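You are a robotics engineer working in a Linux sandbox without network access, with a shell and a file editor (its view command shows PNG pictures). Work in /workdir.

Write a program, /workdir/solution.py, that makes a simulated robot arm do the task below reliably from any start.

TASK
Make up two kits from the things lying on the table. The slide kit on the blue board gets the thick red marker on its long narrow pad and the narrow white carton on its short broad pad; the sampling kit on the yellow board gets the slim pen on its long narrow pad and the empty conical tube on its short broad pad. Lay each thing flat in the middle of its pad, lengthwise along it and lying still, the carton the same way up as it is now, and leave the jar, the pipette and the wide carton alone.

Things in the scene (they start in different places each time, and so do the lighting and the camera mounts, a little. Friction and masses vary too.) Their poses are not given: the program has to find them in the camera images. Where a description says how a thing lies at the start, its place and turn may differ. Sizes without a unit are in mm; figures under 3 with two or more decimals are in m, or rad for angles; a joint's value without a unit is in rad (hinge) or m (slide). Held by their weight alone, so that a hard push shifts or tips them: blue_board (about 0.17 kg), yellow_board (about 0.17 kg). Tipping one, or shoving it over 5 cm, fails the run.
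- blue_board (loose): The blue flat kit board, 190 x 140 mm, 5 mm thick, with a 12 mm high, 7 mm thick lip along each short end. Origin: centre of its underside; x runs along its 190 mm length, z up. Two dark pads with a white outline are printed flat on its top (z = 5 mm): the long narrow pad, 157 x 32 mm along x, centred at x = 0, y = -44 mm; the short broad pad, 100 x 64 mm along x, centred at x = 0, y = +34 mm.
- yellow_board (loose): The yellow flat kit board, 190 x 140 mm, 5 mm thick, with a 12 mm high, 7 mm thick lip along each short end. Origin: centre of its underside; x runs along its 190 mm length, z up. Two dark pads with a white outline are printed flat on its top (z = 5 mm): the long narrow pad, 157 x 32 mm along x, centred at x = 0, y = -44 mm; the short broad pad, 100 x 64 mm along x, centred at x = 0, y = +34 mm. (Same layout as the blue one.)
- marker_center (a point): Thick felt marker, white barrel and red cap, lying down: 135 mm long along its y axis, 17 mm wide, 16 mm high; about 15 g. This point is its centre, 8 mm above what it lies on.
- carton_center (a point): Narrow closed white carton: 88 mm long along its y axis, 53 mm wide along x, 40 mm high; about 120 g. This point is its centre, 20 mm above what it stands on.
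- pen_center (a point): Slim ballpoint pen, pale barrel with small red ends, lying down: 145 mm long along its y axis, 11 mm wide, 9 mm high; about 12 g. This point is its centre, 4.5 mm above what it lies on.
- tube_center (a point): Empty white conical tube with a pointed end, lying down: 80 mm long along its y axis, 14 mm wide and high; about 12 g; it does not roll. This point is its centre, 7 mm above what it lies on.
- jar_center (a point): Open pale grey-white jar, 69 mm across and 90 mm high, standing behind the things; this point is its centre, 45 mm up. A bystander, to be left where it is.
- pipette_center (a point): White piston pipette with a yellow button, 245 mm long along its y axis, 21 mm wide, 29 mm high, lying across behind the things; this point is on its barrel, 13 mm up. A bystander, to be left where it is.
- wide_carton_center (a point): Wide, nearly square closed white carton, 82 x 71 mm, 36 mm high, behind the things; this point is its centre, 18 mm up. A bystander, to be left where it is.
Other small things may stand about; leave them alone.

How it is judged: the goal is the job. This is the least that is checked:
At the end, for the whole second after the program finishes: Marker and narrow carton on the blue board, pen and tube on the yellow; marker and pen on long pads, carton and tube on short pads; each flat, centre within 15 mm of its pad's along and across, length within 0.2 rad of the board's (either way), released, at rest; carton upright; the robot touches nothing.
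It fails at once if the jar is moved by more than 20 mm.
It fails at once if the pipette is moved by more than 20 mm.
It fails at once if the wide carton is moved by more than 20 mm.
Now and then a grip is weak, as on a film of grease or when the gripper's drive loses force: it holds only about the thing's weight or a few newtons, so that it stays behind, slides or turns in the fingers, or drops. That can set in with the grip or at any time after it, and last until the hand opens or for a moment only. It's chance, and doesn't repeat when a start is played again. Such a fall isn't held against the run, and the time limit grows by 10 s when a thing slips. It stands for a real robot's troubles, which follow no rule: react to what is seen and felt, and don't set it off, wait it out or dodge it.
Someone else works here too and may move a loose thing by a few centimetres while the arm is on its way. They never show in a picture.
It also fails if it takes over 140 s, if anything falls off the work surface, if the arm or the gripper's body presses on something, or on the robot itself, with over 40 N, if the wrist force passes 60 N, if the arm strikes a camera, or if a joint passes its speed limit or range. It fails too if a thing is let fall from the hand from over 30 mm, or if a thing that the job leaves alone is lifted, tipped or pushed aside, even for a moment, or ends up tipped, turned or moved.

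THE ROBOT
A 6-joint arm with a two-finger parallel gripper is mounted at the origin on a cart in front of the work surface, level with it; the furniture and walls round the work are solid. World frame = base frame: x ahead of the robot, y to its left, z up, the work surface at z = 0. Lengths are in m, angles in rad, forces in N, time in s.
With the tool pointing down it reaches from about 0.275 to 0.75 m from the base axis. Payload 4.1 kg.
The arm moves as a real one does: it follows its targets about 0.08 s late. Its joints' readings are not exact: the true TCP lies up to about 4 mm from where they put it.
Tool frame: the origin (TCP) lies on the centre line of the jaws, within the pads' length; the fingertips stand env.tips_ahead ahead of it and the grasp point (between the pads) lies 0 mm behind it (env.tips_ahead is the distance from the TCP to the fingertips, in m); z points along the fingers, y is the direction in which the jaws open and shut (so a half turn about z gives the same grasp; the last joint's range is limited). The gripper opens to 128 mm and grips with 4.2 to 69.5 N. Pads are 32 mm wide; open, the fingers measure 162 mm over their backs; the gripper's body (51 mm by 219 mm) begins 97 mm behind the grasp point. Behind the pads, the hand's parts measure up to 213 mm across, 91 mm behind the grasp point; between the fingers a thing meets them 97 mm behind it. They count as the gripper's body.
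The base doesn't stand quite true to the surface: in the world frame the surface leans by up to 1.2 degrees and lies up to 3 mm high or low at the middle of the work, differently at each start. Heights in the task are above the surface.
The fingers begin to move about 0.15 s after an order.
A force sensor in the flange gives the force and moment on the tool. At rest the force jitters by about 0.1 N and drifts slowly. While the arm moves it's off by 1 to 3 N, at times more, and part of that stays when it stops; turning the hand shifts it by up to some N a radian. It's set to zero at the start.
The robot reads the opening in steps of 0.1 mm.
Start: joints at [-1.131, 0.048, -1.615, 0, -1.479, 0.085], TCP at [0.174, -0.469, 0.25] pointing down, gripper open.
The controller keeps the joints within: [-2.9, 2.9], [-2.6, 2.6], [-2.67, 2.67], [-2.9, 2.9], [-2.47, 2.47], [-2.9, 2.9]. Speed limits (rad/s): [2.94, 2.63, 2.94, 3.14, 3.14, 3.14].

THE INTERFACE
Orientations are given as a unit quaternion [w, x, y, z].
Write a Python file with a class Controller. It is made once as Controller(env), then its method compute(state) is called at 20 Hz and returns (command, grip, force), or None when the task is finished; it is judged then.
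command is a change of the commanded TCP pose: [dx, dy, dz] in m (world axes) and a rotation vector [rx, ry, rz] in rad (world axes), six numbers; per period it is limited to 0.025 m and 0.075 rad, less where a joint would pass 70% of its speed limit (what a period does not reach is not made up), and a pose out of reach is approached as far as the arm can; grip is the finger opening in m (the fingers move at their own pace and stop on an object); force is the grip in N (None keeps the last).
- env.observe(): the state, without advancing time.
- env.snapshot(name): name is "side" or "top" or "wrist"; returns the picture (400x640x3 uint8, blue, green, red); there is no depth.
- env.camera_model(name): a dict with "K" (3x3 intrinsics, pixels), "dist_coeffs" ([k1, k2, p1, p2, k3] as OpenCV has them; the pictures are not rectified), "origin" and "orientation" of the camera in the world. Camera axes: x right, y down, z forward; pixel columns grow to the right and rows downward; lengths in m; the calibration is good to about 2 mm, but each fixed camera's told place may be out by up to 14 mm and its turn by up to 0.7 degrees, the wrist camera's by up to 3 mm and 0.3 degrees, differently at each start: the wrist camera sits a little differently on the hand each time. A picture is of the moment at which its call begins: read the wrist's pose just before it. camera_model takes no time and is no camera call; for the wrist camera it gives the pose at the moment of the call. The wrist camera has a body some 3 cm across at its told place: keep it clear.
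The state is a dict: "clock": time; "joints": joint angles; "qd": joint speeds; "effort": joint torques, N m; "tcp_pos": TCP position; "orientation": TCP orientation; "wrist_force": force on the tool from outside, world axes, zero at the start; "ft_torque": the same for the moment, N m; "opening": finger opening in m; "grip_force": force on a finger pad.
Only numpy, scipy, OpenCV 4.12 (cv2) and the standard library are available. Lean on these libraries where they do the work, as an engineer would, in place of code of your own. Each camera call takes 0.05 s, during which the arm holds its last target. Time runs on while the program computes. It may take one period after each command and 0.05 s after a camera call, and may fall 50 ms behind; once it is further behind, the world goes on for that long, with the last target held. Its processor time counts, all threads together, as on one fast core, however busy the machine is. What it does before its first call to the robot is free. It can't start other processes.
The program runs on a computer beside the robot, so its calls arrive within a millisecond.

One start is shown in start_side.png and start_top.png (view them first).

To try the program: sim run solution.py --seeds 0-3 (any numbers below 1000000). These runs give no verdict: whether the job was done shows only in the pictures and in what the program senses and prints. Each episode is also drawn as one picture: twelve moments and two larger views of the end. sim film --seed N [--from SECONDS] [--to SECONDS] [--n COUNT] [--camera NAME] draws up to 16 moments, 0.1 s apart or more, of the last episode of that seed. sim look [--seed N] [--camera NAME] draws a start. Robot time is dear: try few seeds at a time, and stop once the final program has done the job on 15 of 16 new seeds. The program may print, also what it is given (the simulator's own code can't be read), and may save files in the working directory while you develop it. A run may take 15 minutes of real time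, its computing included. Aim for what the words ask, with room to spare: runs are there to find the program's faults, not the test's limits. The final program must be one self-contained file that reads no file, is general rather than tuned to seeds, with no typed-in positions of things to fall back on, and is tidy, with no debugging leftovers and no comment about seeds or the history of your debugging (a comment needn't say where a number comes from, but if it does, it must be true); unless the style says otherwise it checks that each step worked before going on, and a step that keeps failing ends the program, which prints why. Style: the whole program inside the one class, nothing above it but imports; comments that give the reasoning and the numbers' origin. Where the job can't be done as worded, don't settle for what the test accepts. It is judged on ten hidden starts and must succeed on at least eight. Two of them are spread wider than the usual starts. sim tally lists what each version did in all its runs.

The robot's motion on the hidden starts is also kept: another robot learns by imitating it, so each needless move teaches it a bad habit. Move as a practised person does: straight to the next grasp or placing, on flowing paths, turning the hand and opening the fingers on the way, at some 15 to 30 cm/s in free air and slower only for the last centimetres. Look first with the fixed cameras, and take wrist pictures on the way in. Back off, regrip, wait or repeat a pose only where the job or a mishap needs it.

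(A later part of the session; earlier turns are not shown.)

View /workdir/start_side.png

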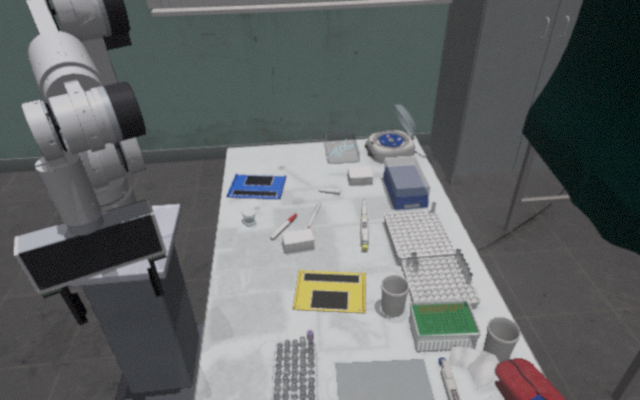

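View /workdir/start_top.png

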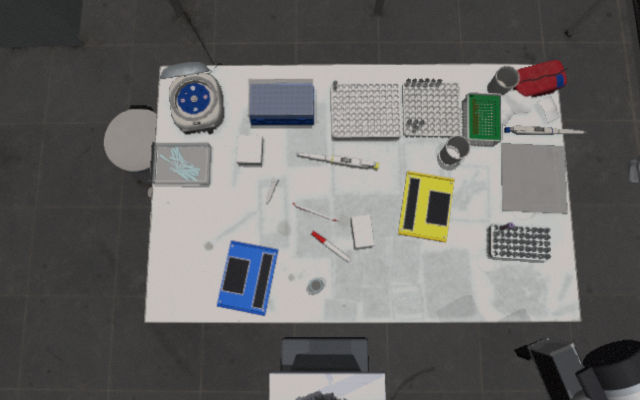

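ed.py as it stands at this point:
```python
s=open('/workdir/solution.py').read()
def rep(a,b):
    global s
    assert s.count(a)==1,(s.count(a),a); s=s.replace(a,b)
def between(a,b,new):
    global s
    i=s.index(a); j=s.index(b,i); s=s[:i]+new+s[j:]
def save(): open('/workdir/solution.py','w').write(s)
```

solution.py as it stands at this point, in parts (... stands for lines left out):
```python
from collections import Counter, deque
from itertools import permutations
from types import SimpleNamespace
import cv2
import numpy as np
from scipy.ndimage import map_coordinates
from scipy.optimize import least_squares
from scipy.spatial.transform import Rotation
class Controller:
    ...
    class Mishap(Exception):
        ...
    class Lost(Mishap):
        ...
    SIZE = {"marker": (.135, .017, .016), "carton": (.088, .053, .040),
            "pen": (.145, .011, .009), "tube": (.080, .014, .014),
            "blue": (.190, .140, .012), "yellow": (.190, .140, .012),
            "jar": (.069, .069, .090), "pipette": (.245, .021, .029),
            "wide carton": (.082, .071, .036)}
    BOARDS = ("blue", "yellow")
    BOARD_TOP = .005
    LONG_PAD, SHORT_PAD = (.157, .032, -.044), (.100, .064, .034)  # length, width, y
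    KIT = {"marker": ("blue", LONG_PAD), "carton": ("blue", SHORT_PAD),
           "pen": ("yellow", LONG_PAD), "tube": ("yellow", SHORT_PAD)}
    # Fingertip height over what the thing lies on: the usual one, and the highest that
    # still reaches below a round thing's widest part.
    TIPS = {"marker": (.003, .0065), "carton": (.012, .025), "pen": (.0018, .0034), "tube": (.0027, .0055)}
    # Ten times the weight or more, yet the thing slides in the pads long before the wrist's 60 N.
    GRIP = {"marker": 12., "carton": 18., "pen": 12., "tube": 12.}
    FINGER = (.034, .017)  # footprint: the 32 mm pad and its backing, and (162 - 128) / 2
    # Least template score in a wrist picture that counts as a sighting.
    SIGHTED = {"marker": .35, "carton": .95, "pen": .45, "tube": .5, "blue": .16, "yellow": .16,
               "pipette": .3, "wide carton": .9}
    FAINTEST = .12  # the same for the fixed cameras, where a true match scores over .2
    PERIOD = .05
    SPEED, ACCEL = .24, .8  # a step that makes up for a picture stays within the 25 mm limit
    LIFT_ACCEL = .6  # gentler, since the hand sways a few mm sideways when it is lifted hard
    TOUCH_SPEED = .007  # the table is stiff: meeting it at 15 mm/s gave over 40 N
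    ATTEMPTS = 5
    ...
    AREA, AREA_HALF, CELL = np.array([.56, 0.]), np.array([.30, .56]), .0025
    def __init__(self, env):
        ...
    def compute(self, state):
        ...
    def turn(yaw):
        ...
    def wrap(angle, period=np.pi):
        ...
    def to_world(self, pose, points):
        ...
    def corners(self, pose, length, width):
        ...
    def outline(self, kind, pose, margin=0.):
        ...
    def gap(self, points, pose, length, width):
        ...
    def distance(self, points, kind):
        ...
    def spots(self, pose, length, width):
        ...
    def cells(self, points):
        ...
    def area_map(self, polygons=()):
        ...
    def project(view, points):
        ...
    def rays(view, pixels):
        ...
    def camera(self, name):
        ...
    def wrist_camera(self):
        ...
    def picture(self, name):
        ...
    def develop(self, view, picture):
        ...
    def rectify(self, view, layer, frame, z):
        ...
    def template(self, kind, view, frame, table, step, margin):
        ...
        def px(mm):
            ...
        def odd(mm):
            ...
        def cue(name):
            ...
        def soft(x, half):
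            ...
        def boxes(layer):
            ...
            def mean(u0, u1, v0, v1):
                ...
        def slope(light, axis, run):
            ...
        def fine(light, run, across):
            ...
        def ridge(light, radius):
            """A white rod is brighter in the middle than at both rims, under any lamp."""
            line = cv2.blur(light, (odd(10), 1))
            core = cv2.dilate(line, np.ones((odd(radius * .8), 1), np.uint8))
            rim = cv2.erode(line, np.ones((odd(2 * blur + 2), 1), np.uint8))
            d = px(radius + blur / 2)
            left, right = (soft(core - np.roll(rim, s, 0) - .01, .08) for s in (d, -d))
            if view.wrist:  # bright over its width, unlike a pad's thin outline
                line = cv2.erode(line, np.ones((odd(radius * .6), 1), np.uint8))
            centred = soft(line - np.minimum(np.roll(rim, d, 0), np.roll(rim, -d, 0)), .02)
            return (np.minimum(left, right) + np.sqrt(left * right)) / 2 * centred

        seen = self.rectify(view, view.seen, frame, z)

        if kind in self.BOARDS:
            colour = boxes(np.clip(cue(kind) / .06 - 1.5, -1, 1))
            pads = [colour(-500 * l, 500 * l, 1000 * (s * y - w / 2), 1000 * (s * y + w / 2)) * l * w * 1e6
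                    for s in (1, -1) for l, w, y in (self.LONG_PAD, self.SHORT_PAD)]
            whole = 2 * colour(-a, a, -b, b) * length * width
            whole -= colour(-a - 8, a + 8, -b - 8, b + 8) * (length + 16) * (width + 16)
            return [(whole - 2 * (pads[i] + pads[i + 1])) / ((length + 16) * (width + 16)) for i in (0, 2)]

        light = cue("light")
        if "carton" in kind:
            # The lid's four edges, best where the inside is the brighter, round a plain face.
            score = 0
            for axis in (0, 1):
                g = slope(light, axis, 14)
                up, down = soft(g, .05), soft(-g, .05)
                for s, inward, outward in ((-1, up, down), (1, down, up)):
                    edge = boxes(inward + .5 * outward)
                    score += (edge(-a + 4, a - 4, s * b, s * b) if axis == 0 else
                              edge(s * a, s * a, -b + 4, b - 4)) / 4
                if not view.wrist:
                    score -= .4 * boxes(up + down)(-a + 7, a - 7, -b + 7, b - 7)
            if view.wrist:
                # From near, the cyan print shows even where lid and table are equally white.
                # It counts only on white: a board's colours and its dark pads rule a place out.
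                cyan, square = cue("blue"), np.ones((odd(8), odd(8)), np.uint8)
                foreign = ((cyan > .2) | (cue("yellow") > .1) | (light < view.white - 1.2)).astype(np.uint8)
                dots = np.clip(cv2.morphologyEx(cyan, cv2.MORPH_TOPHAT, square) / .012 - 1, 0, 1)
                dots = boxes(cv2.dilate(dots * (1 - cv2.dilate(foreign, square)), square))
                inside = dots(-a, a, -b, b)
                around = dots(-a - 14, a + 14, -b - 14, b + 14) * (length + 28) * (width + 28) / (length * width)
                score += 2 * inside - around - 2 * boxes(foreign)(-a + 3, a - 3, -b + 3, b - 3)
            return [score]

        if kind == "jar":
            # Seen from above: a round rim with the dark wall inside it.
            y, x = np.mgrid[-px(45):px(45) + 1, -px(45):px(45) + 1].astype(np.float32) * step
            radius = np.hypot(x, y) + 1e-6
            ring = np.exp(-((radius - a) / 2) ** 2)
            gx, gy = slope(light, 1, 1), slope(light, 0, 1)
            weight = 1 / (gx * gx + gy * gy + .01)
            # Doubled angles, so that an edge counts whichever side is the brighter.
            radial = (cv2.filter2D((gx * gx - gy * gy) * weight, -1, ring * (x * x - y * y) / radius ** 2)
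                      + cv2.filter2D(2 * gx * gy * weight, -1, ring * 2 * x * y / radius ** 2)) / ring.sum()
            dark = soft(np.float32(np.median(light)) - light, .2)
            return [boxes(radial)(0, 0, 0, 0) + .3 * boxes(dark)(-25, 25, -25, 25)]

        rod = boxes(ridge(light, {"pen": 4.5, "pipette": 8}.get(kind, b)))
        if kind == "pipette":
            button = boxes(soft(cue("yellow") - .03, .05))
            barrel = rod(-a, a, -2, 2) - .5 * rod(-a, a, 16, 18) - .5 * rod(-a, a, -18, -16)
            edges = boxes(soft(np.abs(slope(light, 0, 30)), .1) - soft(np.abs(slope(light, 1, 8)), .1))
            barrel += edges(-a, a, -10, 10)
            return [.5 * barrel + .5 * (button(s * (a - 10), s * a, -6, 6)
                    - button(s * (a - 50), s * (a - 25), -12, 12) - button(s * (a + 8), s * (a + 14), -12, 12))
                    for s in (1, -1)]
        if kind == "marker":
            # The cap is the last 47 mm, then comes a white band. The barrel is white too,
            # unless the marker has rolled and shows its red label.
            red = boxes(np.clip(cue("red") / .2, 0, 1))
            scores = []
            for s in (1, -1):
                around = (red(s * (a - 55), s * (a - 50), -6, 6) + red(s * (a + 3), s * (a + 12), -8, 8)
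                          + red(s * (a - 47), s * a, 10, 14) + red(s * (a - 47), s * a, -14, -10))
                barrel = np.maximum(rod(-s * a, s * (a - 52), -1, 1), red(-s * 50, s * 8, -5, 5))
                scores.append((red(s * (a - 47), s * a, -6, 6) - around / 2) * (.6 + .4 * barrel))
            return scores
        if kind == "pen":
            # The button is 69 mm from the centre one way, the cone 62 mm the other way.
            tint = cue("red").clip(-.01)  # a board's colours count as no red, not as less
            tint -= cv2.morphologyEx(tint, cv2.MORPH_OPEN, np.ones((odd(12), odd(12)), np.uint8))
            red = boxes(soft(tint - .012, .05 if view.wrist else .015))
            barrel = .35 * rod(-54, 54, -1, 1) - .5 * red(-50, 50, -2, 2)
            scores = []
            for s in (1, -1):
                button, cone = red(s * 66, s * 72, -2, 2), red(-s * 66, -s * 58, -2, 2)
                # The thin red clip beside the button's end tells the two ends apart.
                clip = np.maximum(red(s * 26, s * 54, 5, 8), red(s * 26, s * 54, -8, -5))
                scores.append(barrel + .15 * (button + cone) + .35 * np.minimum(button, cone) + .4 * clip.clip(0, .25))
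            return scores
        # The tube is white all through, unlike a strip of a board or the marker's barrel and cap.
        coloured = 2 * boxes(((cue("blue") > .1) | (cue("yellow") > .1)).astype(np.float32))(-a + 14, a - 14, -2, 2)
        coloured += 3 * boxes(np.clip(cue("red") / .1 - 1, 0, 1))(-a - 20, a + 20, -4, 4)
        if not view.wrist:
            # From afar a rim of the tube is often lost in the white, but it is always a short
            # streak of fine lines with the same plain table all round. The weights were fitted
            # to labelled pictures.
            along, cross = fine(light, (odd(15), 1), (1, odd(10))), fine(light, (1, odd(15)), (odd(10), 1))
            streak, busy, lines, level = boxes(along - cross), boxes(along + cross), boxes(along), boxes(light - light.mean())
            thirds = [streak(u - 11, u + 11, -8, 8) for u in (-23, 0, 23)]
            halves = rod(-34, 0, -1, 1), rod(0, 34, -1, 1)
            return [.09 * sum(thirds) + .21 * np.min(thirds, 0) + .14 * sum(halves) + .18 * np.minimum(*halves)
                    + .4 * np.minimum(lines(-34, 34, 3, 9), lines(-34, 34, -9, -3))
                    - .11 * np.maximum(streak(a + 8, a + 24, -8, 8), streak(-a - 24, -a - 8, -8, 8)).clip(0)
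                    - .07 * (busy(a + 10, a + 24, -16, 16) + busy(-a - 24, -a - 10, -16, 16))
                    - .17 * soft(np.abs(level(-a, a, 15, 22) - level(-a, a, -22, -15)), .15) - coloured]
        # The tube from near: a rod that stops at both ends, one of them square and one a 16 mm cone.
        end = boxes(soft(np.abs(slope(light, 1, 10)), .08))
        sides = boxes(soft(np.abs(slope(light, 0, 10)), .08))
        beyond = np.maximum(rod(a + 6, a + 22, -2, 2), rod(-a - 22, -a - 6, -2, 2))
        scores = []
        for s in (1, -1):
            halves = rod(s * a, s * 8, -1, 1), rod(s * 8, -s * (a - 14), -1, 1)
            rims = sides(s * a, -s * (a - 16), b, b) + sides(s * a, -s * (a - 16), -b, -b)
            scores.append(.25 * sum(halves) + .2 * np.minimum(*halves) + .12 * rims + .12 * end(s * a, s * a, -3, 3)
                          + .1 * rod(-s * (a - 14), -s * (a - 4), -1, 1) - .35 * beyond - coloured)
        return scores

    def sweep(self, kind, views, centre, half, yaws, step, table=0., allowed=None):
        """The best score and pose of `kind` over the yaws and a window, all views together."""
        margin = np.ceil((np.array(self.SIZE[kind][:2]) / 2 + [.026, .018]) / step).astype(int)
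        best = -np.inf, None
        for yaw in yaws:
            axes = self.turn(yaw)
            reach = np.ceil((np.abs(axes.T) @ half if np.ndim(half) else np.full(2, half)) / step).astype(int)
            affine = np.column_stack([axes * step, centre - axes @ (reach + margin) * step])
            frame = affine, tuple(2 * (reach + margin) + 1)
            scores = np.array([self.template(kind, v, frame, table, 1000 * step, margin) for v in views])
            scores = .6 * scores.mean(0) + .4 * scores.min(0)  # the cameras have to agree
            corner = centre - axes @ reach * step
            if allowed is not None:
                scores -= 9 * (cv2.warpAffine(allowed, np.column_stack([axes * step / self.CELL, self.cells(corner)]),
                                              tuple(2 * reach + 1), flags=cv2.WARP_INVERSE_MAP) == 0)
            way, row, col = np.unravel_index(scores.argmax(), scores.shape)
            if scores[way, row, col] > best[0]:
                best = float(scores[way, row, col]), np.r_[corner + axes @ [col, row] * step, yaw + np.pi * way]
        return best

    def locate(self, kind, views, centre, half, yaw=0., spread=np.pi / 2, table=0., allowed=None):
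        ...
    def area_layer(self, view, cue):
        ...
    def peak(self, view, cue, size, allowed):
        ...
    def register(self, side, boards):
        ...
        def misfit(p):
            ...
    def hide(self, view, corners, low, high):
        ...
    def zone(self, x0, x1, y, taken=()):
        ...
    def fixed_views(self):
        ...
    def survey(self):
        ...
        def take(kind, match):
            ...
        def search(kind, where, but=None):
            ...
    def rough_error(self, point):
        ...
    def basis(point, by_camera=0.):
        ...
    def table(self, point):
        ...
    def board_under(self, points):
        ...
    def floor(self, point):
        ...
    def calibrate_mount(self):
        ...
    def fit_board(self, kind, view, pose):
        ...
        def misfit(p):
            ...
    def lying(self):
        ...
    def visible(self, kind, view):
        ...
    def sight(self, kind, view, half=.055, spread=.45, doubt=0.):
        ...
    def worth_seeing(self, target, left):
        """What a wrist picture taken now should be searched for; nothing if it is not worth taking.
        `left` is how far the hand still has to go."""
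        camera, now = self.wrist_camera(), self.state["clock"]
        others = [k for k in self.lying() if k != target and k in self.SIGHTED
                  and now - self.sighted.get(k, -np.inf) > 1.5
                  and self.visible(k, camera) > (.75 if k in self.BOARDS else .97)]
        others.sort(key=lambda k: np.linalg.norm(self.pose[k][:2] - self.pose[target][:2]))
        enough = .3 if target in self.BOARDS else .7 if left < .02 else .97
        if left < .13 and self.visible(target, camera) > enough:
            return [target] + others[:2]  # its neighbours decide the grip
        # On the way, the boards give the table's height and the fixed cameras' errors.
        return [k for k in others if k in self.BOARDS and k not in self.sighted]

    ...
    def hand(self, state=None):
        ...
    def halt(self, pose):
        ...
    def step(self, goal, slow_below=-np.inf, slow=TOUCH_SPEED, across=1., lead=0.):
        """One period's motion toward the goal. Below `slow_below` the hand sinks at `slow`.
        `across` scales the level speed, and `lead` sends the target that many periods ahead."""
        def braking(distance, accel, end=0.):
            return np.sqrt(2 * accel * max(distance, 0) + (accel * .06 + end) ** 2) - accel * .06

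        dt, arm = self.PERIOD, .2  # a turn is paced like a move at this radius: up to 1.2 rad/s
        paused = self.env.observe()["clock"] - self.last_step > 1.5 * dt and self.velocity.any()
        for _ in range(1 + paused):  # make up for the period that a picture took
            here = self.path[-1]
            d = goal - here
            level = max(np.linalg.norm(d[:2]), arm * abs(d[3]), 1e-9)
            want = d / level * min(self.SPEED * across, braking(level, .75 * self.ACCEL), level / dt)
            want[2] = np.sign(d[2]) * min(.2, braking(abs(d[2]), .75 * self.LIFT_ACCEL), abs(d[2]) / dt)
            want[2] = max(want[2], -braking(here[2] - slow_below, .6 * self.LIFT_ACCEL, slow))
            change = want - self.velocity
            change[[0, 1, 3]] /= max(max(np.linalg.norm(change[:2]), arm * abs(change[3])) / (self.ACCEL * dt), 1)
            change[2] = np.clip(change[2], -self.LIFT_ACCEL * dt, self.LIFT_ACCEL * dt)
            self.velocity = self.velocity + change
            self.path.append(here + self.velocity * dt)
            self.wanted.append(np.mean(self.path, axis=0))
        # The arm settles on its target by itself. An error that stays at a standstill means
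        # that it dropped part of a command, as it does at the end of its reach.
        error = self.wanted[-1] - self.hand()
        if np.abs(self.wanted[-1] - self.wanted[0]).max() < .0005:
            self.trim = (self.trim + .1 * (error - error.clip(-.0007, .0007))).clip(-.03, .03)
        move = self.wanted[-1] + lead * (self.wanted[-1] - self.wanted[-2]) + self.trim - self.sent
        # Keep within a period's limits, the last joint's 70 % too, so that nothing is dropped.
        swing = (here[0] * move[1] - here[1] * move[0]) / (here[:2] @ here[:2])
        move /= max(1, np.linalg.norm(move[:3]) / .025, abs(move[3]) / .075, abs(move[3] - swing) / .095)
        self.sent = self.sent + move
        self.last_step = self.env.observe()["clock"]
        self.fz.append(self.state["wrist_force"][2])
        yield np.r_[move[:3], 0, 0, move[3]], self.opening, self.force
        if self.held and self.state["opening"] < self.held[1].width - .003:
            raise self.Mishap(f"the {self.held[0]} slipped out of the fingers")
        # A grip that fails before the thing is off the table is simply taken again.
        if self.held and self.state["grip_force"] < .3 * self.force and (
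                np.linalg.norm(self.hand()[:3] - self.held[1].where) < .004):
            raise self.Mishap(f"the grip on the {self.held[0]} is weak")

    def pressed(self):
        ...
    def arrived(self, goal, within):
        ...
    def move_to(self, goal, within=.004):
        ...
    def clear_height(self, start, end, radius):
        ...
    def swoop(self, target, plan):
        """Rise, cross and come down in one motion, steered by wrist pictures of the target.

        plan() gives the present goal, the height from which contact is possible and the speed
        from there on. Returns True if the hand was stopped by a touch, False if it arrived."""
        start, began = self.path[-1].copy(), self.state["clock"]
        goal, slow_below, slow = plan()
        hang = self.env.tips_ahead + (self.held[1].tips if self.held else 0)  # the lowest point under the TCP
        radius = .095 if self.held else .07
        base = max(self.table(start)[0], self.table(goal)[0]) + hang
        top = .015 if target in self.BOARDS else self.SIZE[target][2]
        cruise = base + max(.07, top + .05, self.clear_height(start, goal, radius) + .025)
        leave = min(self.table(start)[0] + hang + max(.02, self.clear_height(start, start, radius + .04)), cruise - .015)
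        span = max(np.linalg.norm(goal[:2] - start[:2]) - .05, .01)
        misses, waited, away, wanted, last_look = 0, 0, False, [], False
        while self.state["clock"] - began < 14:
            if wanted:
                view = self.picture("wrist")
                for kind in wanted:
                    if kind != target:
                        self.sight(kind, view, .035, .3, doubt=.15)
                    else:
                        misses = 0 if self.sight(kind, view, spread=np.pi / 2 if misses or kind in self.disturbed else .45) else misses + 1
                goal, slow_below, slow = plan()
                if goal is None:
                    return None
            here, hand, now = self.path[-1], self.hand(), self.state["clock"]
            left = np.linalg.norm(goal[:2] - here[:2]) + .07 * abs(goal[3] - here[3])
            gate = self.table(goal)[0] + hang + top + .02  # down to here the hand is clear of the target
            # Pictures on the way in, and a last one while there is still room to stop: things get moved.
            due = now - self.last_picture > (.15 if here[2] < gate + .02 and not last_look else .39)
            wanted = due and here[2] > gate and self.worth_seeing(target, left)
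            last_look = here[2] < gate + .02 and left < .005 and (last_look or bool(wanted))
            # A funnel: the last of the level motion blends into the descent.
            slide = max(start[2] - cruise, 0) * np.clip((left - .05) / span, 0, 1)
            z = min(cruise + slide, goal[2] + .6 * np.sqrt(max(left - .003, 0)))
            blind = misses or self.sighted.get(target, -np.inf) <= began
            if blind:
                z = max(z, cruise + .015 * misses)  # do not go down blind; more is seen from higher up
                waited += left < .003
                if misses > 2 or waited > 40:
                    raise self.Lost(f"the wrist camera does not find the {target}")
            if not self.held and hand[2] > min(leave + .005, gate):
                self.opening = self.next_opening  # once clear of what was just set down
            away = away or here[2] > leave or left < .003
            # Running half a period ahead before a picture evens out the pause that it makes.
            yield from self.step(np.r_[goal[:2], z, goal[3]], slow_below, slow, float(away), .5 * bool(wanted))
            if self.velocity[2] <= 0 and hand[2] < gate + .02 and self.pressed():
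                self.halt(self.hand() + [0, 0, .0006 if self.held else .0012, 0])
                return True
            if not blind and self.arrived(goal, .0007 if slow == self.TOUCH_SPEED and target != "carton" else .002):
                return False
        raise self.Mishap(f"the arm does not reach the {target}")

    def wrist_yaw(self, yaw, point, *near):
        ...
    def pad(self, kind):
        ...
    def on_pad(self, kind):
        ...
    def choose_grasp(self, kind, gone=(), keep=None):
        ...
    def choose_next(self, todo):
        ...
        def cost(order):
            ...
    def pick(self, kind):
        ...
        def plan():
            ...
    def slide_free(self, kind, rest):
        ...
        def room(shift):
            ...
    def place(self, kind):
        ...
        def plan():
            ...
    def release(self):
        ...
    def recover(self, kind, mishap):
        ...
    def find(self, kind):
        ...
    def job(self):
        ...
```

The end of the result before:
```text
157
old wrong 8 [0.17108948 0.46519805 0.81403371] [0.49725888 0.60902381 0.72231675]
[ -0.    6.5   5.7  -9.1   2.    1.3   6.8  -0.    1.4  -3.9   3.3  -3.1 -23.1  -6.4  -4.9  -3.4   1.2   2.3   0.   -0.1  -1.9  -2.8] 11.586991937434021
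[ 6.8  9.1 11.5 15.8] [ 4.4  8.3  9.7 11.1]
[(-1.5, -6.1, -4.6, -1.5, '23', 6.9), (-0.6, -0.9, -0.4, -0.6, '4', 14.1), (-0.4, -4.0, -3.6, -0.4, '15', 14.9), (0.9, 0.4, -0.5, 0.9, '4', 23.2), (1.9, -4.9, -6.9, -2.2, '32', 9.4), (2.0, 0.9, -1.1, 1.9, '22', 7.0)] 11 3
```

```bash
cd /workdir; export OMP_NUM_THREADS=1 OPENBLAS_NUM_THREADS=1; python3 c6.py "[[1,2,3,4,6,10,12,13,14,15,21],[1,2,3,4,6,10,12,13,14,15,20,21]]"
```

```text
old wrong 8 [0.17108948 0.46519805 0.81403371] [0.49725888 0.60902381 0.72231675]
[  0.    6.9   5.3  -7.2   2.    0.    7.2   0.    0.    0.    3.8   0.  -24.6  -5.4  -3.8  -4.5   0.    0.    0.    0.    0.   -4.6] 11.217030240869532
[ 5.3  8.6 11.1 15.7] [ 4.2  7.8  9.9 11.3]
[(-1.0, -4.7, -3.6, -1.0, '15', 14.9), (0.3, -0.7, -1.0, 0.3, '4', 14.1), (0.4, -7.1, -7.4, -1.5, '23', 6.9), (1.4, -1.2, -2.5, 0.9, '22', 9.3), (2.1, -5.2, -7.3, -1.9, '32', 9.4), (2.3, 0.8, -1.5, 2.3, '22', 6.8)] 13 3
[  0.    6.5   5.1  -7.5   2.1   0.    7.4   0.    0.    0.    3.9   0.  -24.2  -5.2  -4.   -4.    0.    0.    0.    0.   -1.3  -3.3] 11.256058976693874
[ 5.5  8.4 11.2 15.8] [ 3.9  7.9  9.8 10.9]
[(-1.2, -4.6, -3.4, -1.2, '15', 14.9), (-0.6, -0.5, 0.1, -0.6, '4', 14.1), (0.1, -7.1, -7.2, -1.6, '23', 6.9), (2.0, 3.1, 1.1, 2.0, '22', 4.5), (2.2, -5.1, -7.3, -1.9, '32', 9.4), (2.7, -0.2, -3.0, 0.6, '22', 9.3)] 12 4
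```

```bash
cd /workdir; python3 - <<'E'
from ed import *
between('        # The tube from near','    def sweep(','''        # From near it is a smooth rod with sharp, darker rims and a clear table beside it, which
        # stops at both ends, one square and one a 16 mm cone. These weights were fitted likewise.
        cross = boxes(soft(np.abs(slope(light, 1, 8)) - .01, .06))
        edge = boxes(cv2.dilate(soft(np.abs(slope(light, 0, 8)) - .01, .06), np.ones((odd(1.5), 1), np.uint8)))
        dips = cv2.morphologyEx(cv2.blur(light, (odd(8), 1)), cv2.MORPH_BLACKHAT, np.ones((odd(8), 1), np.uint8))
        dark = boxes(soft(dips - .01, .05))
        against = (.36 * np.maximum(rod(a + 6, a + 22, -2, 2), rod(-a - 22, -a - 6, -2, 2))
                   + .2 * (edge(46, 58, -9, 9) + edge(-58, -46, -9, 9))
                   + .27 * (edge(-a, a, 13, 15) + edge(-a, a, -15, -13))
                   + 1.23 * cross(-20, 20, -3, 3) + coloured / 2)
        return [.35 * np.minimum(rod(s * a, s * 8, -1, 1), rod(s * 8, -s * 26, -1, 1))
                + .26 * rod(-s * 26, -s * 36, -1, 1) + .19 * cross(s * a, s * a, -4, 4) - against
                + sum(.2 * edge(s * 38, -s * 22, v, v) + .36 * dark(s * 38, -s * 22, v - 1, v + 1) for v in (b, -b))
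                for s in (1, -1)]

''')
rep('"tube": .5, "blue": .16, "yellow": .16','"tube": .48, "blue": .12, "yellow": .12')
rep("enough = .3 if target in self.BOARDS else .7 if left < .02 else .97\n        if left < .13 and","""if target in self.BOARDS:  # from right above, the load hides much of it
            enough = .2 if left < .02 else .4
        else:
            enough = .7 if left < .02 else .97
        if left < .15 and""")
rep('''                    else:
                        misses = 0 if self.sight(kind, view, spread=np.pi / 2 if misses or kind in self.disturbed else .45) else misses + 1
''','''                    elif self.sight(kind, view, spread=np.pi / 2 if misses or kind in self.disturbed else .45):
                        misses = 0
                    else:
                        misses += left < .05  # from afar the view may just be a poor one
''')
rep("z = max(z, cruise + .015 * misses)","z = max(z, cruise + .015 * misses + .003 * waited)")
rep("waited > 40","waited > 30")
rep('''        if np.abs(self.wanted[-1] - self.wanted[0]).max() < .0005:''','''        closing = self.opening == 0 and not self.held
        if np.abs(self.wanted[-1] - self.wanted[0]).max() < .0005 and not closing:''')
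rep('self.state["grip_force"] < .3 * self.force and (','self.state["grip_force"] < .6 * self.force and (')
save()
E
cat -n solution.py | sed -n '1,135p;330,900p'
```

```text
     1	from collections import Counter, deque
     2	from itertools import permutations
     3	from types import SimpleNamespace
     4	
     5	import cv2
     6	import numpy as np
     7	from scipy.ndimage import map_coordinates
     8	from scipy.optimize import least_squares
     9	from scipy.spatial.transform import Rotation
    10	
    11	
    12	class Controller:
    13	    """Makes up the two kits.
    14	
    15	    The fixed cameras give a rough place for everything. Wrist pictures taken on the way in
    16	    correct it and measure the table's height. Each thing is gripped from above, watched
    17	    while it is carried, and looked at again on its pad as the hand rises."""
    18	
    19	    class Mishap(Exception):
    20	        """A step did not work; the thing is looked for and tried again."""
    21	
    22	    class Lost(Mishap):
    23	        """A thing is not where it was believed to be."""
    24	
    25	    # Length, width and height from the task. A pose is [x, y, yaw of the length].
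    26	    SIZE = {"marker": (.135, .017, .016), "carton": (.088, .053, .040),
    27	            "pen": (.145, .011, .009), "tube": (.080, .014, .014),
    28	            "blue": (.190, .140, .012), "yellow": (.190, .140, .012),
    29	            "jar": (.069, .069, .090), "pipette": (.245, .021, .029),
    30	            "wide carton": (.082, .071, .036)}
    31	    BOARDS = ("blue", "yellow")
    32	    BOARD_TOP = .005
    33	    LONG_PAD, SHORT_PAD = (.157, .032, -.044), (.100, .064, .034)  # length, width, y
    34	    KIT = {"marker": ("blue", LONG_PAD), "carton": ("blue", SHORT_PAD),
    35	           "pen": ("yellow", LONG_PAD), "tube": ("yellow", SHORT_PAD)}
    36	    # Fingertip height over what the thing lies on: the usual one, and the highest that
    37	    # still reaches below a round thing's widest part.
    38	    TIPS = {"marker": (.003, .0065), "carton": (.012, .025), "pen": (.0018, .0034), "tube": (.0027, .0055)}
    39	    # Ten times the weight or more, yet the thing slides in the pads long before the wrist's 60 N.
    40	    GRIP = {"marker": 12., "carton": 18., "pen": 12., "tube": 12.}
    41	    FINGER = (.034, .017)  # footprint: the 32 mm pad and its backing, and (162 - 128) / 2
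    42	    # Least template score in a wrist picture that counts as a sighting.
    43	    SIGHTED = {"marker": .35, "carton": .95, "pen": .45, "tube": .48, "blue": .12, "yellow": .12,
    44	               "pipette": .3, "wide carton": .9}
    45	    FAINTEST = .12  # the same for the fixed cameras, where a true match scores over .2
    46	    PERIOD = .05
    47	    SPEED, ACCEL = .24, .8  # a step that makes up for a picture stays within the 25 mm limit
    48	    LIFT_ACCEL = .6  # gentler, since the hand sways a few mm sideways when it is lifted hard
    49	    TOUCH_SPEED = .007  # the table is stiff: meeting it at 15 mm/s gave over 40 N
    50	    ATTEMPTS = 5
    51	    # Where the fixed cameras are searched: the table within the arm's reach and the
    52	    # row of bystanders behind it, as centre, half extents and the cell of its maps.
    53	    AREA, AREA_HALF, CELL = np.array([.56, 0.]), np.array([.30, .56]), .0025
    54	
    55	    def __init__(self, env):
    56	        cv2.setNumThreads(1)
    57	        self.env = env
    58	        self.undistort = {}
    59	        self.mount = np.zeros(3)  # the wrist camera's true place less its told one, camera axes
    60	        self.pose = {}  # the best knowledge of where each thing is
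    61	        self.rough = {}  # where the fixed cameras put it
    62	        self.errors = {}  # how far out that proved at the first wrist sighting
    63	        self.sighted = {}  # time of the last wrist sighting
    64	        self.heights = {}  # measurements of the table's height, by source
    65	        self.clutter = np.empty((0, 2))  # points on unnamed things
    66	        self.disturbed = set()  # things that were dropped or missed, and may lie askew
    67	        self.unseen = set()  # things that have not been sighted since they were gripped
    68	        self.held = None
    69	        self.state = env.observe()
    70	        self.opening, self.force = self.state["opening"], 12.
    71	        self.trim = np.zeros(4)
    72	        self.fz = deque([0.], 8)
    73	        self.last_picture = self.last_step = self.state["clock"]
    74	        self.steps = self.job()
    75	
    76	    def compute(self, state):
    77	        self.state = state
    78	        return next(self.steps, None)
    79	
    80	    # ------------------------------------------------------------------ geometry
    81	
    82	    @staticmethod
    83	    def turn(yaw):
    84	        return np.array([[np.cos(yaw), -np.sin(yaw)], [np.sin(yaw), np.cos(yaw)]])
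    85	
    86	    @staticmethod
    87	    def wrap(angle, period=np.pi):
    88	        return (angle + period / 2) % period - period / 2
    89	
    90	    def to_world(self, pose, points):
    91	        return np.asarray(points) @ self.turn(pose[2]).T + pose[:2]
    92	
    93	    def corners(self, pose, length, width):
    94	        return self.to_world(pose, np.array([[1, 1], [1, -1], [-1, -1], [-1, 1]]) * [length / 2, width / 2])
    95	
    96	    def outline(self, kind, pose, margin=0.):
    97	        return self.corners(pose, *(np.array(self.SIZE[kind][:2]) + 2 * margin))
    98	
    99	    def gap(self, points, pose, length, width):
   100	        """Distance of points from a rectangle, negative inside it."""
   101	        d = np.abs((points - pose[:2]) @ self.turn(pose[2])) - [length / 2, width / 2]
   102	        return np.linalg.norm(d.clip(0), axis=-1) + d.max(-1).clip(None, 0)
   103	
   104	    def distance(self, points, kind):
   105	        """Distance of points from a thing where it is believed to be. The jar is round."""
   106	        if kind == "jar":
   107	            return self.gap(points, self.pose[kind], 0, 0) - self.SIZE[kind][0] / 2
   108	        return self.gap(points, self.pose[kind], *self.SIZE[kind][:2])
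   109	
   110	    def spots(self, pose, length, width):
   111	        """A grid of points over a rectangle, at most 8 mm apart."""
   112	        u, v = (np.linspace(-s / 2, s / 2, int(s / .008) + 2) for s in (length, width))
   113	        return self.to_world(pose, np.stack(np.meshgrid(u, v), -1).reshape(-1, 2))
   114	
   115	    def cells(self, points):
   116	        """Column and row of world points in the maps of the work area."""
   117	        return (points - self.AREA + self.AREA_HALF) / self.CELL
   118	
   119	    def area_map(self, polygons=()):
   120	        """A map of the work area that is 1 inside the polygons."""
   121	        grid = np.zeros((2 * self.AREA_HALF[::-1] / self.CELL).round().astype(int), np.uint8)
   122	        for polygon in polygons:
   123	            cv2.fillConvexPoly(grid, self.cells(polygon).round().astype(np.int32), 1)
   124	        return grid
   125	
   126	    # ------------------------------------------------------------------ pictures
   127	
   128	    @staticmethod
   129	    def project(view, points):
   130	        p = (points - view.origin) @ view.R @ view.K.T
   131	        return p[..., :2] / p[..., 2:]
   132	
   133	    @staticmethod
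   134	    def rays(view, pixels):
   135	        return np.c_[pixels, np.ones(len(pixels))] @ np.linalg.inv(view.K).T @ view.R.T
   330	            tint -= cv2.morphologyEx(tint, cv2.MORPH_OPEN, np.ones((odd(12), odd(12)), np.uint8))
   331	            red = boxes(soft(tint - .012, .05 if view.wrist else .015))
   332	            barrel = .35 * rod(-54, 54, -1, 1) - .5 * red(-50, 50, -2, 2)
   333	            scores = []
   334	            for s in (1, -1):
   335	                button, cone = red(s * 66, s * 72, -2, 2), red(-s * 66, -s * 58, -2, 2)
   336	                # The thin red clip beside the button's end tells the two ends apart.
   337	                clip = np.maximum(red(s * 26, s * 54, 5, 8), red(s * 26, s * 54, -8, -5))
   338	                scores.append(barrel + .15 * (button + cone) + .35 * np.minimum(button, cone) + .4 * clip.clip(0, .25))
   339	            return scores
   340	        # The tube is white all through, unlike a strip of a board or the marker's barrel and cap.
   341	        coloured = 2 * boxes(((cue("blue") > .1) | (cue("yellow") > .1)).astype(np.float32))(-a + 14, a - 14, -2, 2)
   342	        coloured += 3 * boxes(np.clip(cue("red") / .1 - 1, 0, 1))(-a - 20, a + 20, -4, 4)
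   343	        if not view.wrist:
   344	            # From afar a rim of the tube is often lost in the white, but it is always a short
   345	            # streak of fine lines with the same plain table all round. The weights were fitted
   346	            # to labelled pictures.
   347	            along, cross = fine(light, (odd(15), 1), (1, odd(10))), fine(light, (1, odd(15)), (odd(10), 1))
   348	            streak, busy, lines, level = boxes(along - cross), boxes(along + cross), boxes(along), boxes(light - light.mean())
   349	            thirds = [streak(u - 11, u + 11, -8, 8) for u in (-23, 0, 23)]
   350	            halves = rod(-34, 0, -1, 1), rod(0, 34, -1, 1)
   351	            return [.09 * sum(thirds) + .21 * np.min(thirds, 0) + .14 * sum(halves) + .18 * np.minimum(*halves)
   352	                    + .4 * np.minimum(lines(-34, 34, 3, 9), lines(-34, 34, -9, -3))
   353	                    - .11 * np.maximum(streak(a + 8, a + 24, -8, 8), streak(-a - 24, -a - 8, -8, 8)).clip(0)
   354	                    - .07 * (busy(a + 10, a + 24, -16, 16) + busy(-a - 24, -a - 10, -16, 16))
   355	                    - .17 * soft(np.abs(level(-a, a, 15, 22) - level(-a, a, -22, -15)), .15) - coloured]
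   356	        # From near it is a smooth rod with sharp, darker rims and a clear table beside it, which
   357	        # stops at both ends, one square and one a 16 mm cone. These weights were fitted likewise.
   358	        cross = boxes(soft(np.abs(slope(light, 1, 8)) - .01, .06))
   359	        edge = boxes(cv2.dilate(soft(np.abs(slope(light, 0, 8)) - .01, .06), np.ones((odd(1.5), 1), np.uint8)))
   360	        dips = cv2.morphologyEx(cv2.blur(light, (odd(8), 1)), cv2.MORPH_BLACKHAT, np.ones((odd(8), 1), np.uint8))
   361	        dark = boxes(soft(dips - .01, .05))
   362	        against = (.36 * np.maximum(rod(a + 6, a + 22, -2, 2), rod(-a - 22, -a - 6, -2, 2))
   363	                   + .2 * (edge(46, 58, -9, 9) + edge(-58, -46, -9, 9))
   364	                   + .27 * (edge(-a, a, 13, 15) + edge(-a, a, -15, -13))
   365	                   + 1.23 * cross(-20, 20, -3, 3) + coloured / 2)
   366	        return [.35 * np.minimum(rod(s * a, s * 8, -1, 1), rod(s * 8, -s * 26, -1, 1))
   367	                + .26 * rod(-s * 26, -s * 36, -1, 1) + .19 * cross(s * a, s * a, -4, 4) - against
   368	                + sum(.2 * edge(s * 38, -s * 22, v, v) + .36 * dark(s * 38, -s * 22, v - 1, v + 1) for v in (b, -b))
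   369	                for s in (1, -1)]
   370	
   371	    def sweep(self, kind, views, centre, half, yaws, step, table=0., allowed=None):
   372	        """The best score and pose of `kind` over the yaws and a window, all views together."""
   373	        margin = np.ceil((np.array(self.SIZE[kind][:2]) / 2 + [.026, .018]) / step).astype(int)
   374	        best = -np.inf, None
   375	        for yaw in yaws:
   376	            axes = self.turn(yaw)
   377	            reach = np.ceil((np.abs(axes.T) @ half if np.ndim(half) else np.full(2, half)) / step).astype(int)
   378	            affine = np.column_stack([axes * step, centre - axes @ (reach + margin) * step])
   379	            frame = affine, tuple(2 * (reach + margin) + 1)
   380	            scores = np.array([self.template(kind, v, frame, table, 1000 * step, margin) for v in views])
   381	            scores = .6 * scores.mean(0) + .4 * scores.min(0)  # the cameras have to agree
   382	            corner = centre - axes @ reach * step
   383	            if allowed is not None:
   384	                scores -= 9 * (cv2.warpAffine(allowed, np.column_stack([axes * step / self.CELL, self.cells(corner)]),
   385	                                              tuple(2 * reach + 1), flags=cv2.WARP_INVERSE_MAP) == 0)
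   386	            way, row, col = np.unravel_index(scores.argmax(), scores.shape)
   387	            if scores[way, row, col] > best[0]:
   388	                best = float(scores[way, row, col]), np.r_[corner + axes @ [col, row] * step, yaw + np.pi * way]
   389	        return best
   390	
   391	    def locate(self, kind, views, centre, half, yaw=0., spread=np.pi / 2, table=0., allowed=None):
   392	        """Coarse then fine search. A coarse turn moves the thing's ends by about 6 mm."""
   393	        near = views[0].wrist
   394	        board = kind in self.BOARDS
   395	        turn = .2 if board else min(.012 / self.SIZE[kind][0], .15)
   396	        count = 0 if kind == "jar" else int(np.ceil(spread / turn))
   397	        step = .005 if board else .002 if near else .0025
   398	        _, pose = self.sweep(kind, views, centre, half, yaw + np.linspace(-spread, spread, 2 * count + 1),
   399	                             step, table, allowed)
   400	        return self.sweep(kind, views, pose[:2], .007, pose[2] + turn * np.linspace(-.6, .6, 7),
   401	                          .002 if board else .001 if near else .0015, table)
   402	
   403	    def area_layer(self, view, cue):
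   404	        """A cue as a map of the work area."""
   405	        frame = np.column_stack([np.eye(2) * self.CELL, self.AREA - self.AREA_HALF]), self.area_map().shape[::-1]
   406	        return self.rectify(view, view.cues[cue], frame, 0.)
   407	
   408	    def peak(self, view, cue, size, allowed):
   409	        """Where a square of the given size holds the most of a colour."""
   410	        colour = np.clip(self.area_layer(view, cue) / .15, 0, 1) * allowed
   411	        row, col = np.unravel_index(cv2.blur(colour, (int(size / self.CELL),) * 2).argmax(), colour.shape)
   412	        return self.AREA - self.AREA_HALF + np.array([col, row]) * self.CELL
   413	
   414	    def register(self, side, boards):
   415	        """Shift and turn the side camera so that it sees the boards where the top one does."""
   416	        points, pixels = [], []
   417	        for kind, pose in boards.items():
   418	            _, there = self.locate(kind, [side], pose[:2], .06, pose[2], .1)
   419	            there[2] = pose[2] + self.wrap(there[2] - pose[2])
   420	            points += [np.c_[self.corners(pose, .1, .1), np.full(4, self.BOARD_TOP)]]
   421	            pixels += [self.project(side, np.c_[self.corners(there, .1, .1), np.full(4, self.BOARD_TOP)])]
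   422	        origin, turned = side.origin, side.R
   423	
   424	        def misfit(p):
   425	            side.origin, side.R = origin + p[:3], Rotation.from_rotvec(p[3:]).as_matrix() @ turned
   426	            return np.r_[(self.project(side, np.vstack(points)) - np.vstack(pixels)).ravel(), p / .015]
< truncated lines 233-492 >
...turn np.sqrt(2 * accel * max(distance, 0) + (accel * .06 + end) ** 2) - accel * .06
   687	
   688	        dt, arm = self.PERIOD, .2  # a turn is paced like a move at this radius: up to 1.2 rad/s
   689	        paused = self.env.observe()["clock"] - self.last_step > 1.5 * dt and self.velocity.any()
   690	        for _ in range(1 + paused):  # make up for the period that a picture took
   691	            here = self.path[-1]
   692	            d = goal - here
   693	            level = max(np.linalg.norm(d[:2]), arm * abs(d[3]), 1e-9)
   694	            want = d / level * min(self.SPEED * across, braking(level, .75 * self.ACCEL), level / dt)
   695	            want[2] = np.sign(d[2]) * min(.2, braking(abs(d[2]), .75 * self.LIFT_ACCEL), abs(d[2]) / dt)
   696	            want[2] = max(want[2], -braking(here[2] - slow_below, .6 * self.LIFT_ACCEL, slow))
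   697	            change = want - self.velocity
   698	            change[[0, 1, 3]] /= max(max(np.linalg.norm(change[:2]), arm * abs(change[3])) / (self.ACCEL * dt), 1)
   699	            change[2] = np.clip(change[2], -self.LIFT_ACCEL * dt, self.LIFT_ACCEL * dt)
   700	            self.velocity = self.velocity + change
   701	            self.path.append(here + self.velocity * dt)
   702	            self.wanted.append(np.mean(self.path, axis=0))
   703	        # The arm settles on its target by itself. An error that stays at a standstill means
   704	        # that it dropped part of a command, as it does at the end of its reach.
   705	        error = self.wanted[-1] - self.hand()
   706	        closing = self.opening == 0 and not self.held
   707	        if np.abs(self.wanted[-1] - self.wanted[0]).max() < .0005 and not closing:
   708	            self.trim = (self.trim + .1 * (error - error.clip(-.0007, .0007))).clip(-.03, .03)
   709	        move = self.wanted[-1] + lead * (self.wanted[-1] - self.wanted[-2]) + self.trim - self.sent
   710	        # Keep within a period's limits, the last joint's 70 % too, so that nothing is dropped.
   711	        swing = (here[0] * move[1] - here[1] * move[0]) / (here[:2] @ here[:2])
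   712	        move /= max(1, np.linalg.norm(move[:3]) / .025, abs(move[3]) / .075, abs(move[3] - swing) / .095)
   713	        self.sent = self.sent + move
   714	        self.last_step = self.env.observe()["clock"]
   715	        self.fz.append(self.state["wrist_force"][2])
   716	        yield np.r_[move[:3], 0, 0, move[3]], self.opening, self.force
   717	        if self.held and self.state["opening"] < self.held[1].width - .003:
   718	            raise self.Mishap(f"the {self.held[0]} slipped out of the fingers")
   719	        # A grip that fails before the thing is off the table is simply taken again.
   720	        if self.held and self.state["grip_force"] < .6 * self.force and (
   721	                np.linalg.norm(self.hand()[:3] - self.held[1].where) < .004):
   722	            raise self.Mishap(f"the grip on the {self.held[0]} is weak")
   723	
   724	    def pressed(self):
   725	        """Has something begun to push the hand up? Moving alone changes the reading by up to 3 N."""
   726	        return self.state["wrist_force"][2] - np.median(self.fz) > 4.5
   727	
   728	    def arrived(self, goal, within):
   729	        error = goal - self.hand()
   730	        return np.linalg.norm(error[:2]) < 2 * within + .001 and abs(error[2]) < within and abs(error[3]) < .02 + 5 * within
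   731	
   732	    def move_to(self, goal, within=.004):
   733	        for _ in range(120):
   734	            if self.arrived(goal, within):
   735	                return
   736	            yield from self.step(goal)
   737	        raise self.Mishap("the arm does not reach its goal")
   738	
   739	    def clear_height(self, start, end, radius):
   740	        """Height of the tallest thing within a radius of a straight path."""
   741	        line = np.linspace(start[:2], end[:2], 40)
   742	        tall = [self.SIZE[k][2] for k in self.lying() if self.distance(line, k).min() < radius]
   743	        if len(self.clutter) and np.linalg.norm(line[:, None] - self.clutter, axis=2).min() < radius:
   744	            tall.append(.05)  # about the height of the small glass
   745	        return max(tall, default=0.)
   746	
   747	    def swoop(self, target, plan):
   748	        """Rise, cross and come down in one motion, steered by wrist pictures of the target.
   749	
   750	        plan() gives the present goal, the height from which contact is possible and the speed
   751	        from there on. Returns True if the hand was stopped by a touch, False if it arrived."""
   752	        start, began = self.path[-1].copy(), self.state["clock"]
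   753	        goal, slow_below, slow = plan()
   754	        hang = self.env.tips_ahead + (self.held[1].tips if self.held else 0)  # the lowest point under the TCP
   755	        radius = .095 if self.held else .07
   756	        base = max(self.table(start)[0], self.table(goal)[0]) + hang
   757	        top = .015 if target in self.BOARDS else self.SIZE[target][2]
   758	        cruise = base + max(.07, top + .05, self.clear_height(start, goal, radius) + .025)
   759	        leave = min(self.table(start)[0] + hang + max(.02, self.clear_height(start, start, radius + .04)), cruise - .015)
   760	        span = max(np.linalg.norm(goal[:2] - start[:2]) - .05, .01)
   761	        misses, waited, away, wanted, last_look = 0, 0, False, [], False
   762	        while self.state["clock"] - began < 14:
   763	            if wanted:
   764	                view = self.picture("wrist")
   765	                for kind in wanted:
   766	                    if kind != target:
   767	                        self.sight(kind, view, .035, .3, doubt=.15)
   768	                    elif self.sight(kind, view, spread=np.pi / 2 if misses or kind in self.disturbed else .45):
   769	                        misses = 0
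   770	                    else:
   771	                        misses += left < .05  # from afar the view may just be a poor one
   772	                goal, slow_below, slow = plan()
   773	                if goal is None:
   774	                    return None
   775	            here, hand, now = self.path[-1], self.hand(), self.state["clock"]
   776	            left = np.linalg.norm(goal[:2] - here[:2]) + .07 * abs(goal[3] - here[3])
   777	            gate = self.table(goal)[0] + hang + top + .02  # down to here the hand is clear of the target
   778	            # Pictures on the way in, and a last one while there is still room to stop: things get moved.
   779	            due = now - self.last_picture > (.15 if here[2] < gate + .02 and not last_look else .39)
   780	            wanted = due and here[2] > gate and self.worth_seeing(target, left)
   781	            last_look = here[2] < gate + .02 and left < .005 and (last_look or bool(wanted))
   782	            # A funnel: the last of the level motion blends into the descent.
   783	            slide = max(start[2] - cruise, 0) * np.clip((left - .05) / span, 0, 1)
   784	            z = min(cruise + slide, goal[2] + .6 * np.sqrt(max(left - .003, 0)))
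   785	            blind = misses or self.sighted.get(target, -np.inf) <= began
   786	            if blind:
   787	                z = max(z, cruise + .015 * misses + .003 * waited)  # do not go down blind; more is seen from higher up
   788	                waited += left < .003
   789	                if misses > 2 or waited > 30:
   790	                    raise self.Lost(f"the wrist camera does not find the {target}")
   791	            if not self.held and hand[2] > min(leave + .005, gate):
   792	                self.opening = self.next_opening  # once clear of what was just set down
   793	            away = away or here[2] > leave or left < .003
   794	            # Running half a period ahead before a picture evens out the pause that it makes.
   795	            yield from self.step(np.r_[goal[:2], z, goal[3]], slow_below, slow, float(away), .5 * bool(wanted))
   796	            if self.velocity[2] <= 0 and hand[2] < gate + .02 and self.pressed():
   797	                self.halt(self.hand() + [0, 0, .0006 if self.held else .0012, 0])
   798	                return True
   799	            if not blind and self.arrived(goal, .0007 if slow == self.TOUCH_SPEED and target != "carton" else .002):
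   800	                return False
   801	        raise self.Mishap(f"the arm does not reach the {target}")
   802	
   803	    def wrist_yaw(self, yaw, point, *near):
   804	        """Of the two hand yaws for a line, the one that turns least and spares the last joint."""
   805	        bearing = np.arctan2(point[1], point[0])
   806	        first = bearing + self.wrap(yaw - bearing)
   807	        options = [y for y in (first, first - np.pi, first + np.pi) if abs(y - bearing) < 2.2]
   808	        return min(options, key=lambda y: sum(abs(y - n) for n in near))
   809	
   810	    # ------------------------------------------------------------------ the job
   811	
   812	    def pad(self, kind):
   813	        board, (_, _, y) = self.KIT[kind]
   814	        return np.r_[self.to_world(self.pose[board], [0, y]), self.pose[board][2]]
   815	
   816	    def on_pad(self, kind):
   817	        """Seen within two thirds of the allowed 15 mm and 0.2 rad, which leaves room for measuring."""
   818	        pad, pose = self.pad(kind), self.pose[kind]
   819	        return (kind not in self.unseen and np.abs((pose - pad)[:2] @ self.turn(pad[2])).max() < .01
   820	                and abs(self.wrap(pose[2] - pad[2])) < .13)
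   821	
   822	    def choose_grasp(self, kind, gone=(), keep=None):
   823	        """The grip that leaves the fingers the most room, both round the thing and to its neighbours."""
   824	        pose = self.pose[kind]
   825	        near = [k for k in self.lying() if k not in (kind, *gone) and self.distance(pose[:2], k) < .12]
   826	        lips = [np.r_[self.to_world(self.pose[k], [x, 0]), self.pose[k][2]]
   827	                for k in near if k in self.BOARDS for x in (.0915, -.0915)]
   828	        clutter = self.clutter + self.rough_error(pose)[:2]
   829	        clutter = clutter[np.linalg.norm(clutter - pose[:2], axis=1) < .11]
   830	        # Off-centre only as far as both halves of the grooved pads stay on the thing's even part.
   831	        shifts = {"carton": .012, "tube": .008}.get(kind, .03) * np.array([0, .5, -.5, 1, -1])
   832	        options = [(s, 0.) for s in shifts] + [(0., np.pi / 2)] * (kind == "carton")
   833	        best = None
   834	        for shift, twist in options:
   835	            width = self.SIZE[kind][0 if twist else 1]
   836	            centre = np.r_[self.to_world(pose, [shift, 0]), pose[2] + twist]
   837	            for margin in (.015, .010, .006, .004):
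   838	                outer = width + 2 * (margin + self.FINGER[1])
   839	                swept = self.spots(centre, self.FINGER[0], outer)
   840	                gaps = [(self.gap(clutter, centre, self.FINGER[0], outer).min(initial=.02), 0.)]
   841	                gaps += [(self.gap(swept, lip, .007, .14).min(), .012) for lip in lips]
   842	                for k in near:
   843	                    if k not in self.BOARDS:
   844	                        gaps.append((self.distance(swept, k).min(), self.SIZE[k][2]))
   845	                    elif self.distance(pose[:2], k) > 0 and kind != "carton":
   846	                        # At a pinch a fingertip can stop on a board's flat edge and still grip.
   847	                        gaps.append((max(self.distance(swept, k).min(), 0), self.BOARD_TOP))
   848	                room = min(gaps)[0]
   849	                worth = min(room - .002, margin) + .1 * (margin + room) - .12 * abs(shift) - .005 * bool(twist)
   850	                worth += .002 * (keep is not None and keep.choice == (shift, twist, margin))
   851	                if best is None or worth > best.worth:
   852	                    best = SimpleNamespace(worth=worth, choice=(shift, twist, margin), centre=centre, twist=twist,
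   853	                                           width=width, opening=width + 2 * margin, swept=swept,
   854	                                           graze=max((h for g, h in gaps if g < .002), default=0.))
   855	            if best.worth > .018:  # nothing is near: the plain grip is the best
   856	                break
   857	        return best
   858	
   859	    def choose_next(self, todo):
   860	        """The first of the order that travels least and frees hemmed-in things beforehand."""
   861	        room = {}
   862	
   863	        def cost(order):
   864	            here, total = self.hand()[:2], 0.
   865	            for i, kind in enumerate(order):
   866	                key = kind, frozenset(order[:i])
   867	                if key not in room:
   868	                    room[key] = self.choose_grasp(*key).worth
   869	                total += np.linalg.norm(self.pose[kind][:2] - here) + 40 * max(.011 - room[key], 0)
   870	                here = self.pad(kind)[:2]
   871	            # At the start the table's height is unknown, which matters least to the carton,
   872	            # and so are the fixed cameras' errors, which matter most to the faint tube.
   873	            return total + (0 if self.sighted else {"carton": 0, "tube": 1}.get(order[0], .25))
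   874	        return list(min(permutations(todo), key=cost))
   875	
   876	    def pick(self, kind):
   877	        """Come down on a thing and grip it. Leaves the hand empty if it proves to be on its pad."""
   878	        grasp, yaw = None, self.hand()[3]
   879	
   880	        def plan():
   881	            nonlocal grasp, yaw
   882	            if grasp and self.on_pad(kind):
   883	                return None, None, None
   884	            first, grasp = grasp is None, self.choose_grasp(kind, keep=grasp)
   885	            # Turn as little as can be, counting the turn from here to the pad.
   886	            near = (yaw, self.wrist_yaw(self.pad(kind)[2] + grasp.twist, self.pad(kind), yaw)) if first else (yaw,)
   887	            yaw = self.wrist_yaw(grasp.centre[2], grasp.centre, *near)
   888	            table, sigma = self.table(grasp.centre)
   889	            usual, highest = self.TIPS[kind]
   890	            # The less sure the height, the lower the aim: it is better to feel the table than to miss.
   891	            sigma = max(sigma, .002) if kind in self.disturbed else sigma
   892	            z = self.floor(grasp.centre) + min(usual, highest - 2.2 * sigma)
   893	            slow_below = max(self.floor(grasp.centre), table + grasp.graze) + 2.5 * sigma + .0005
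   894	            self.next_opening = grasp.opening
   895	            ahead = self.env.tips_ahead
   896	            return np.r_[grasp.centre[:2], z + ahead, yaw], slow_below + ahead, self.TOUCH_SPEED
   897	
   898	        touched = yield from self.swoop(kind, plan)
   899	        if touched is None:
   900	            return
```

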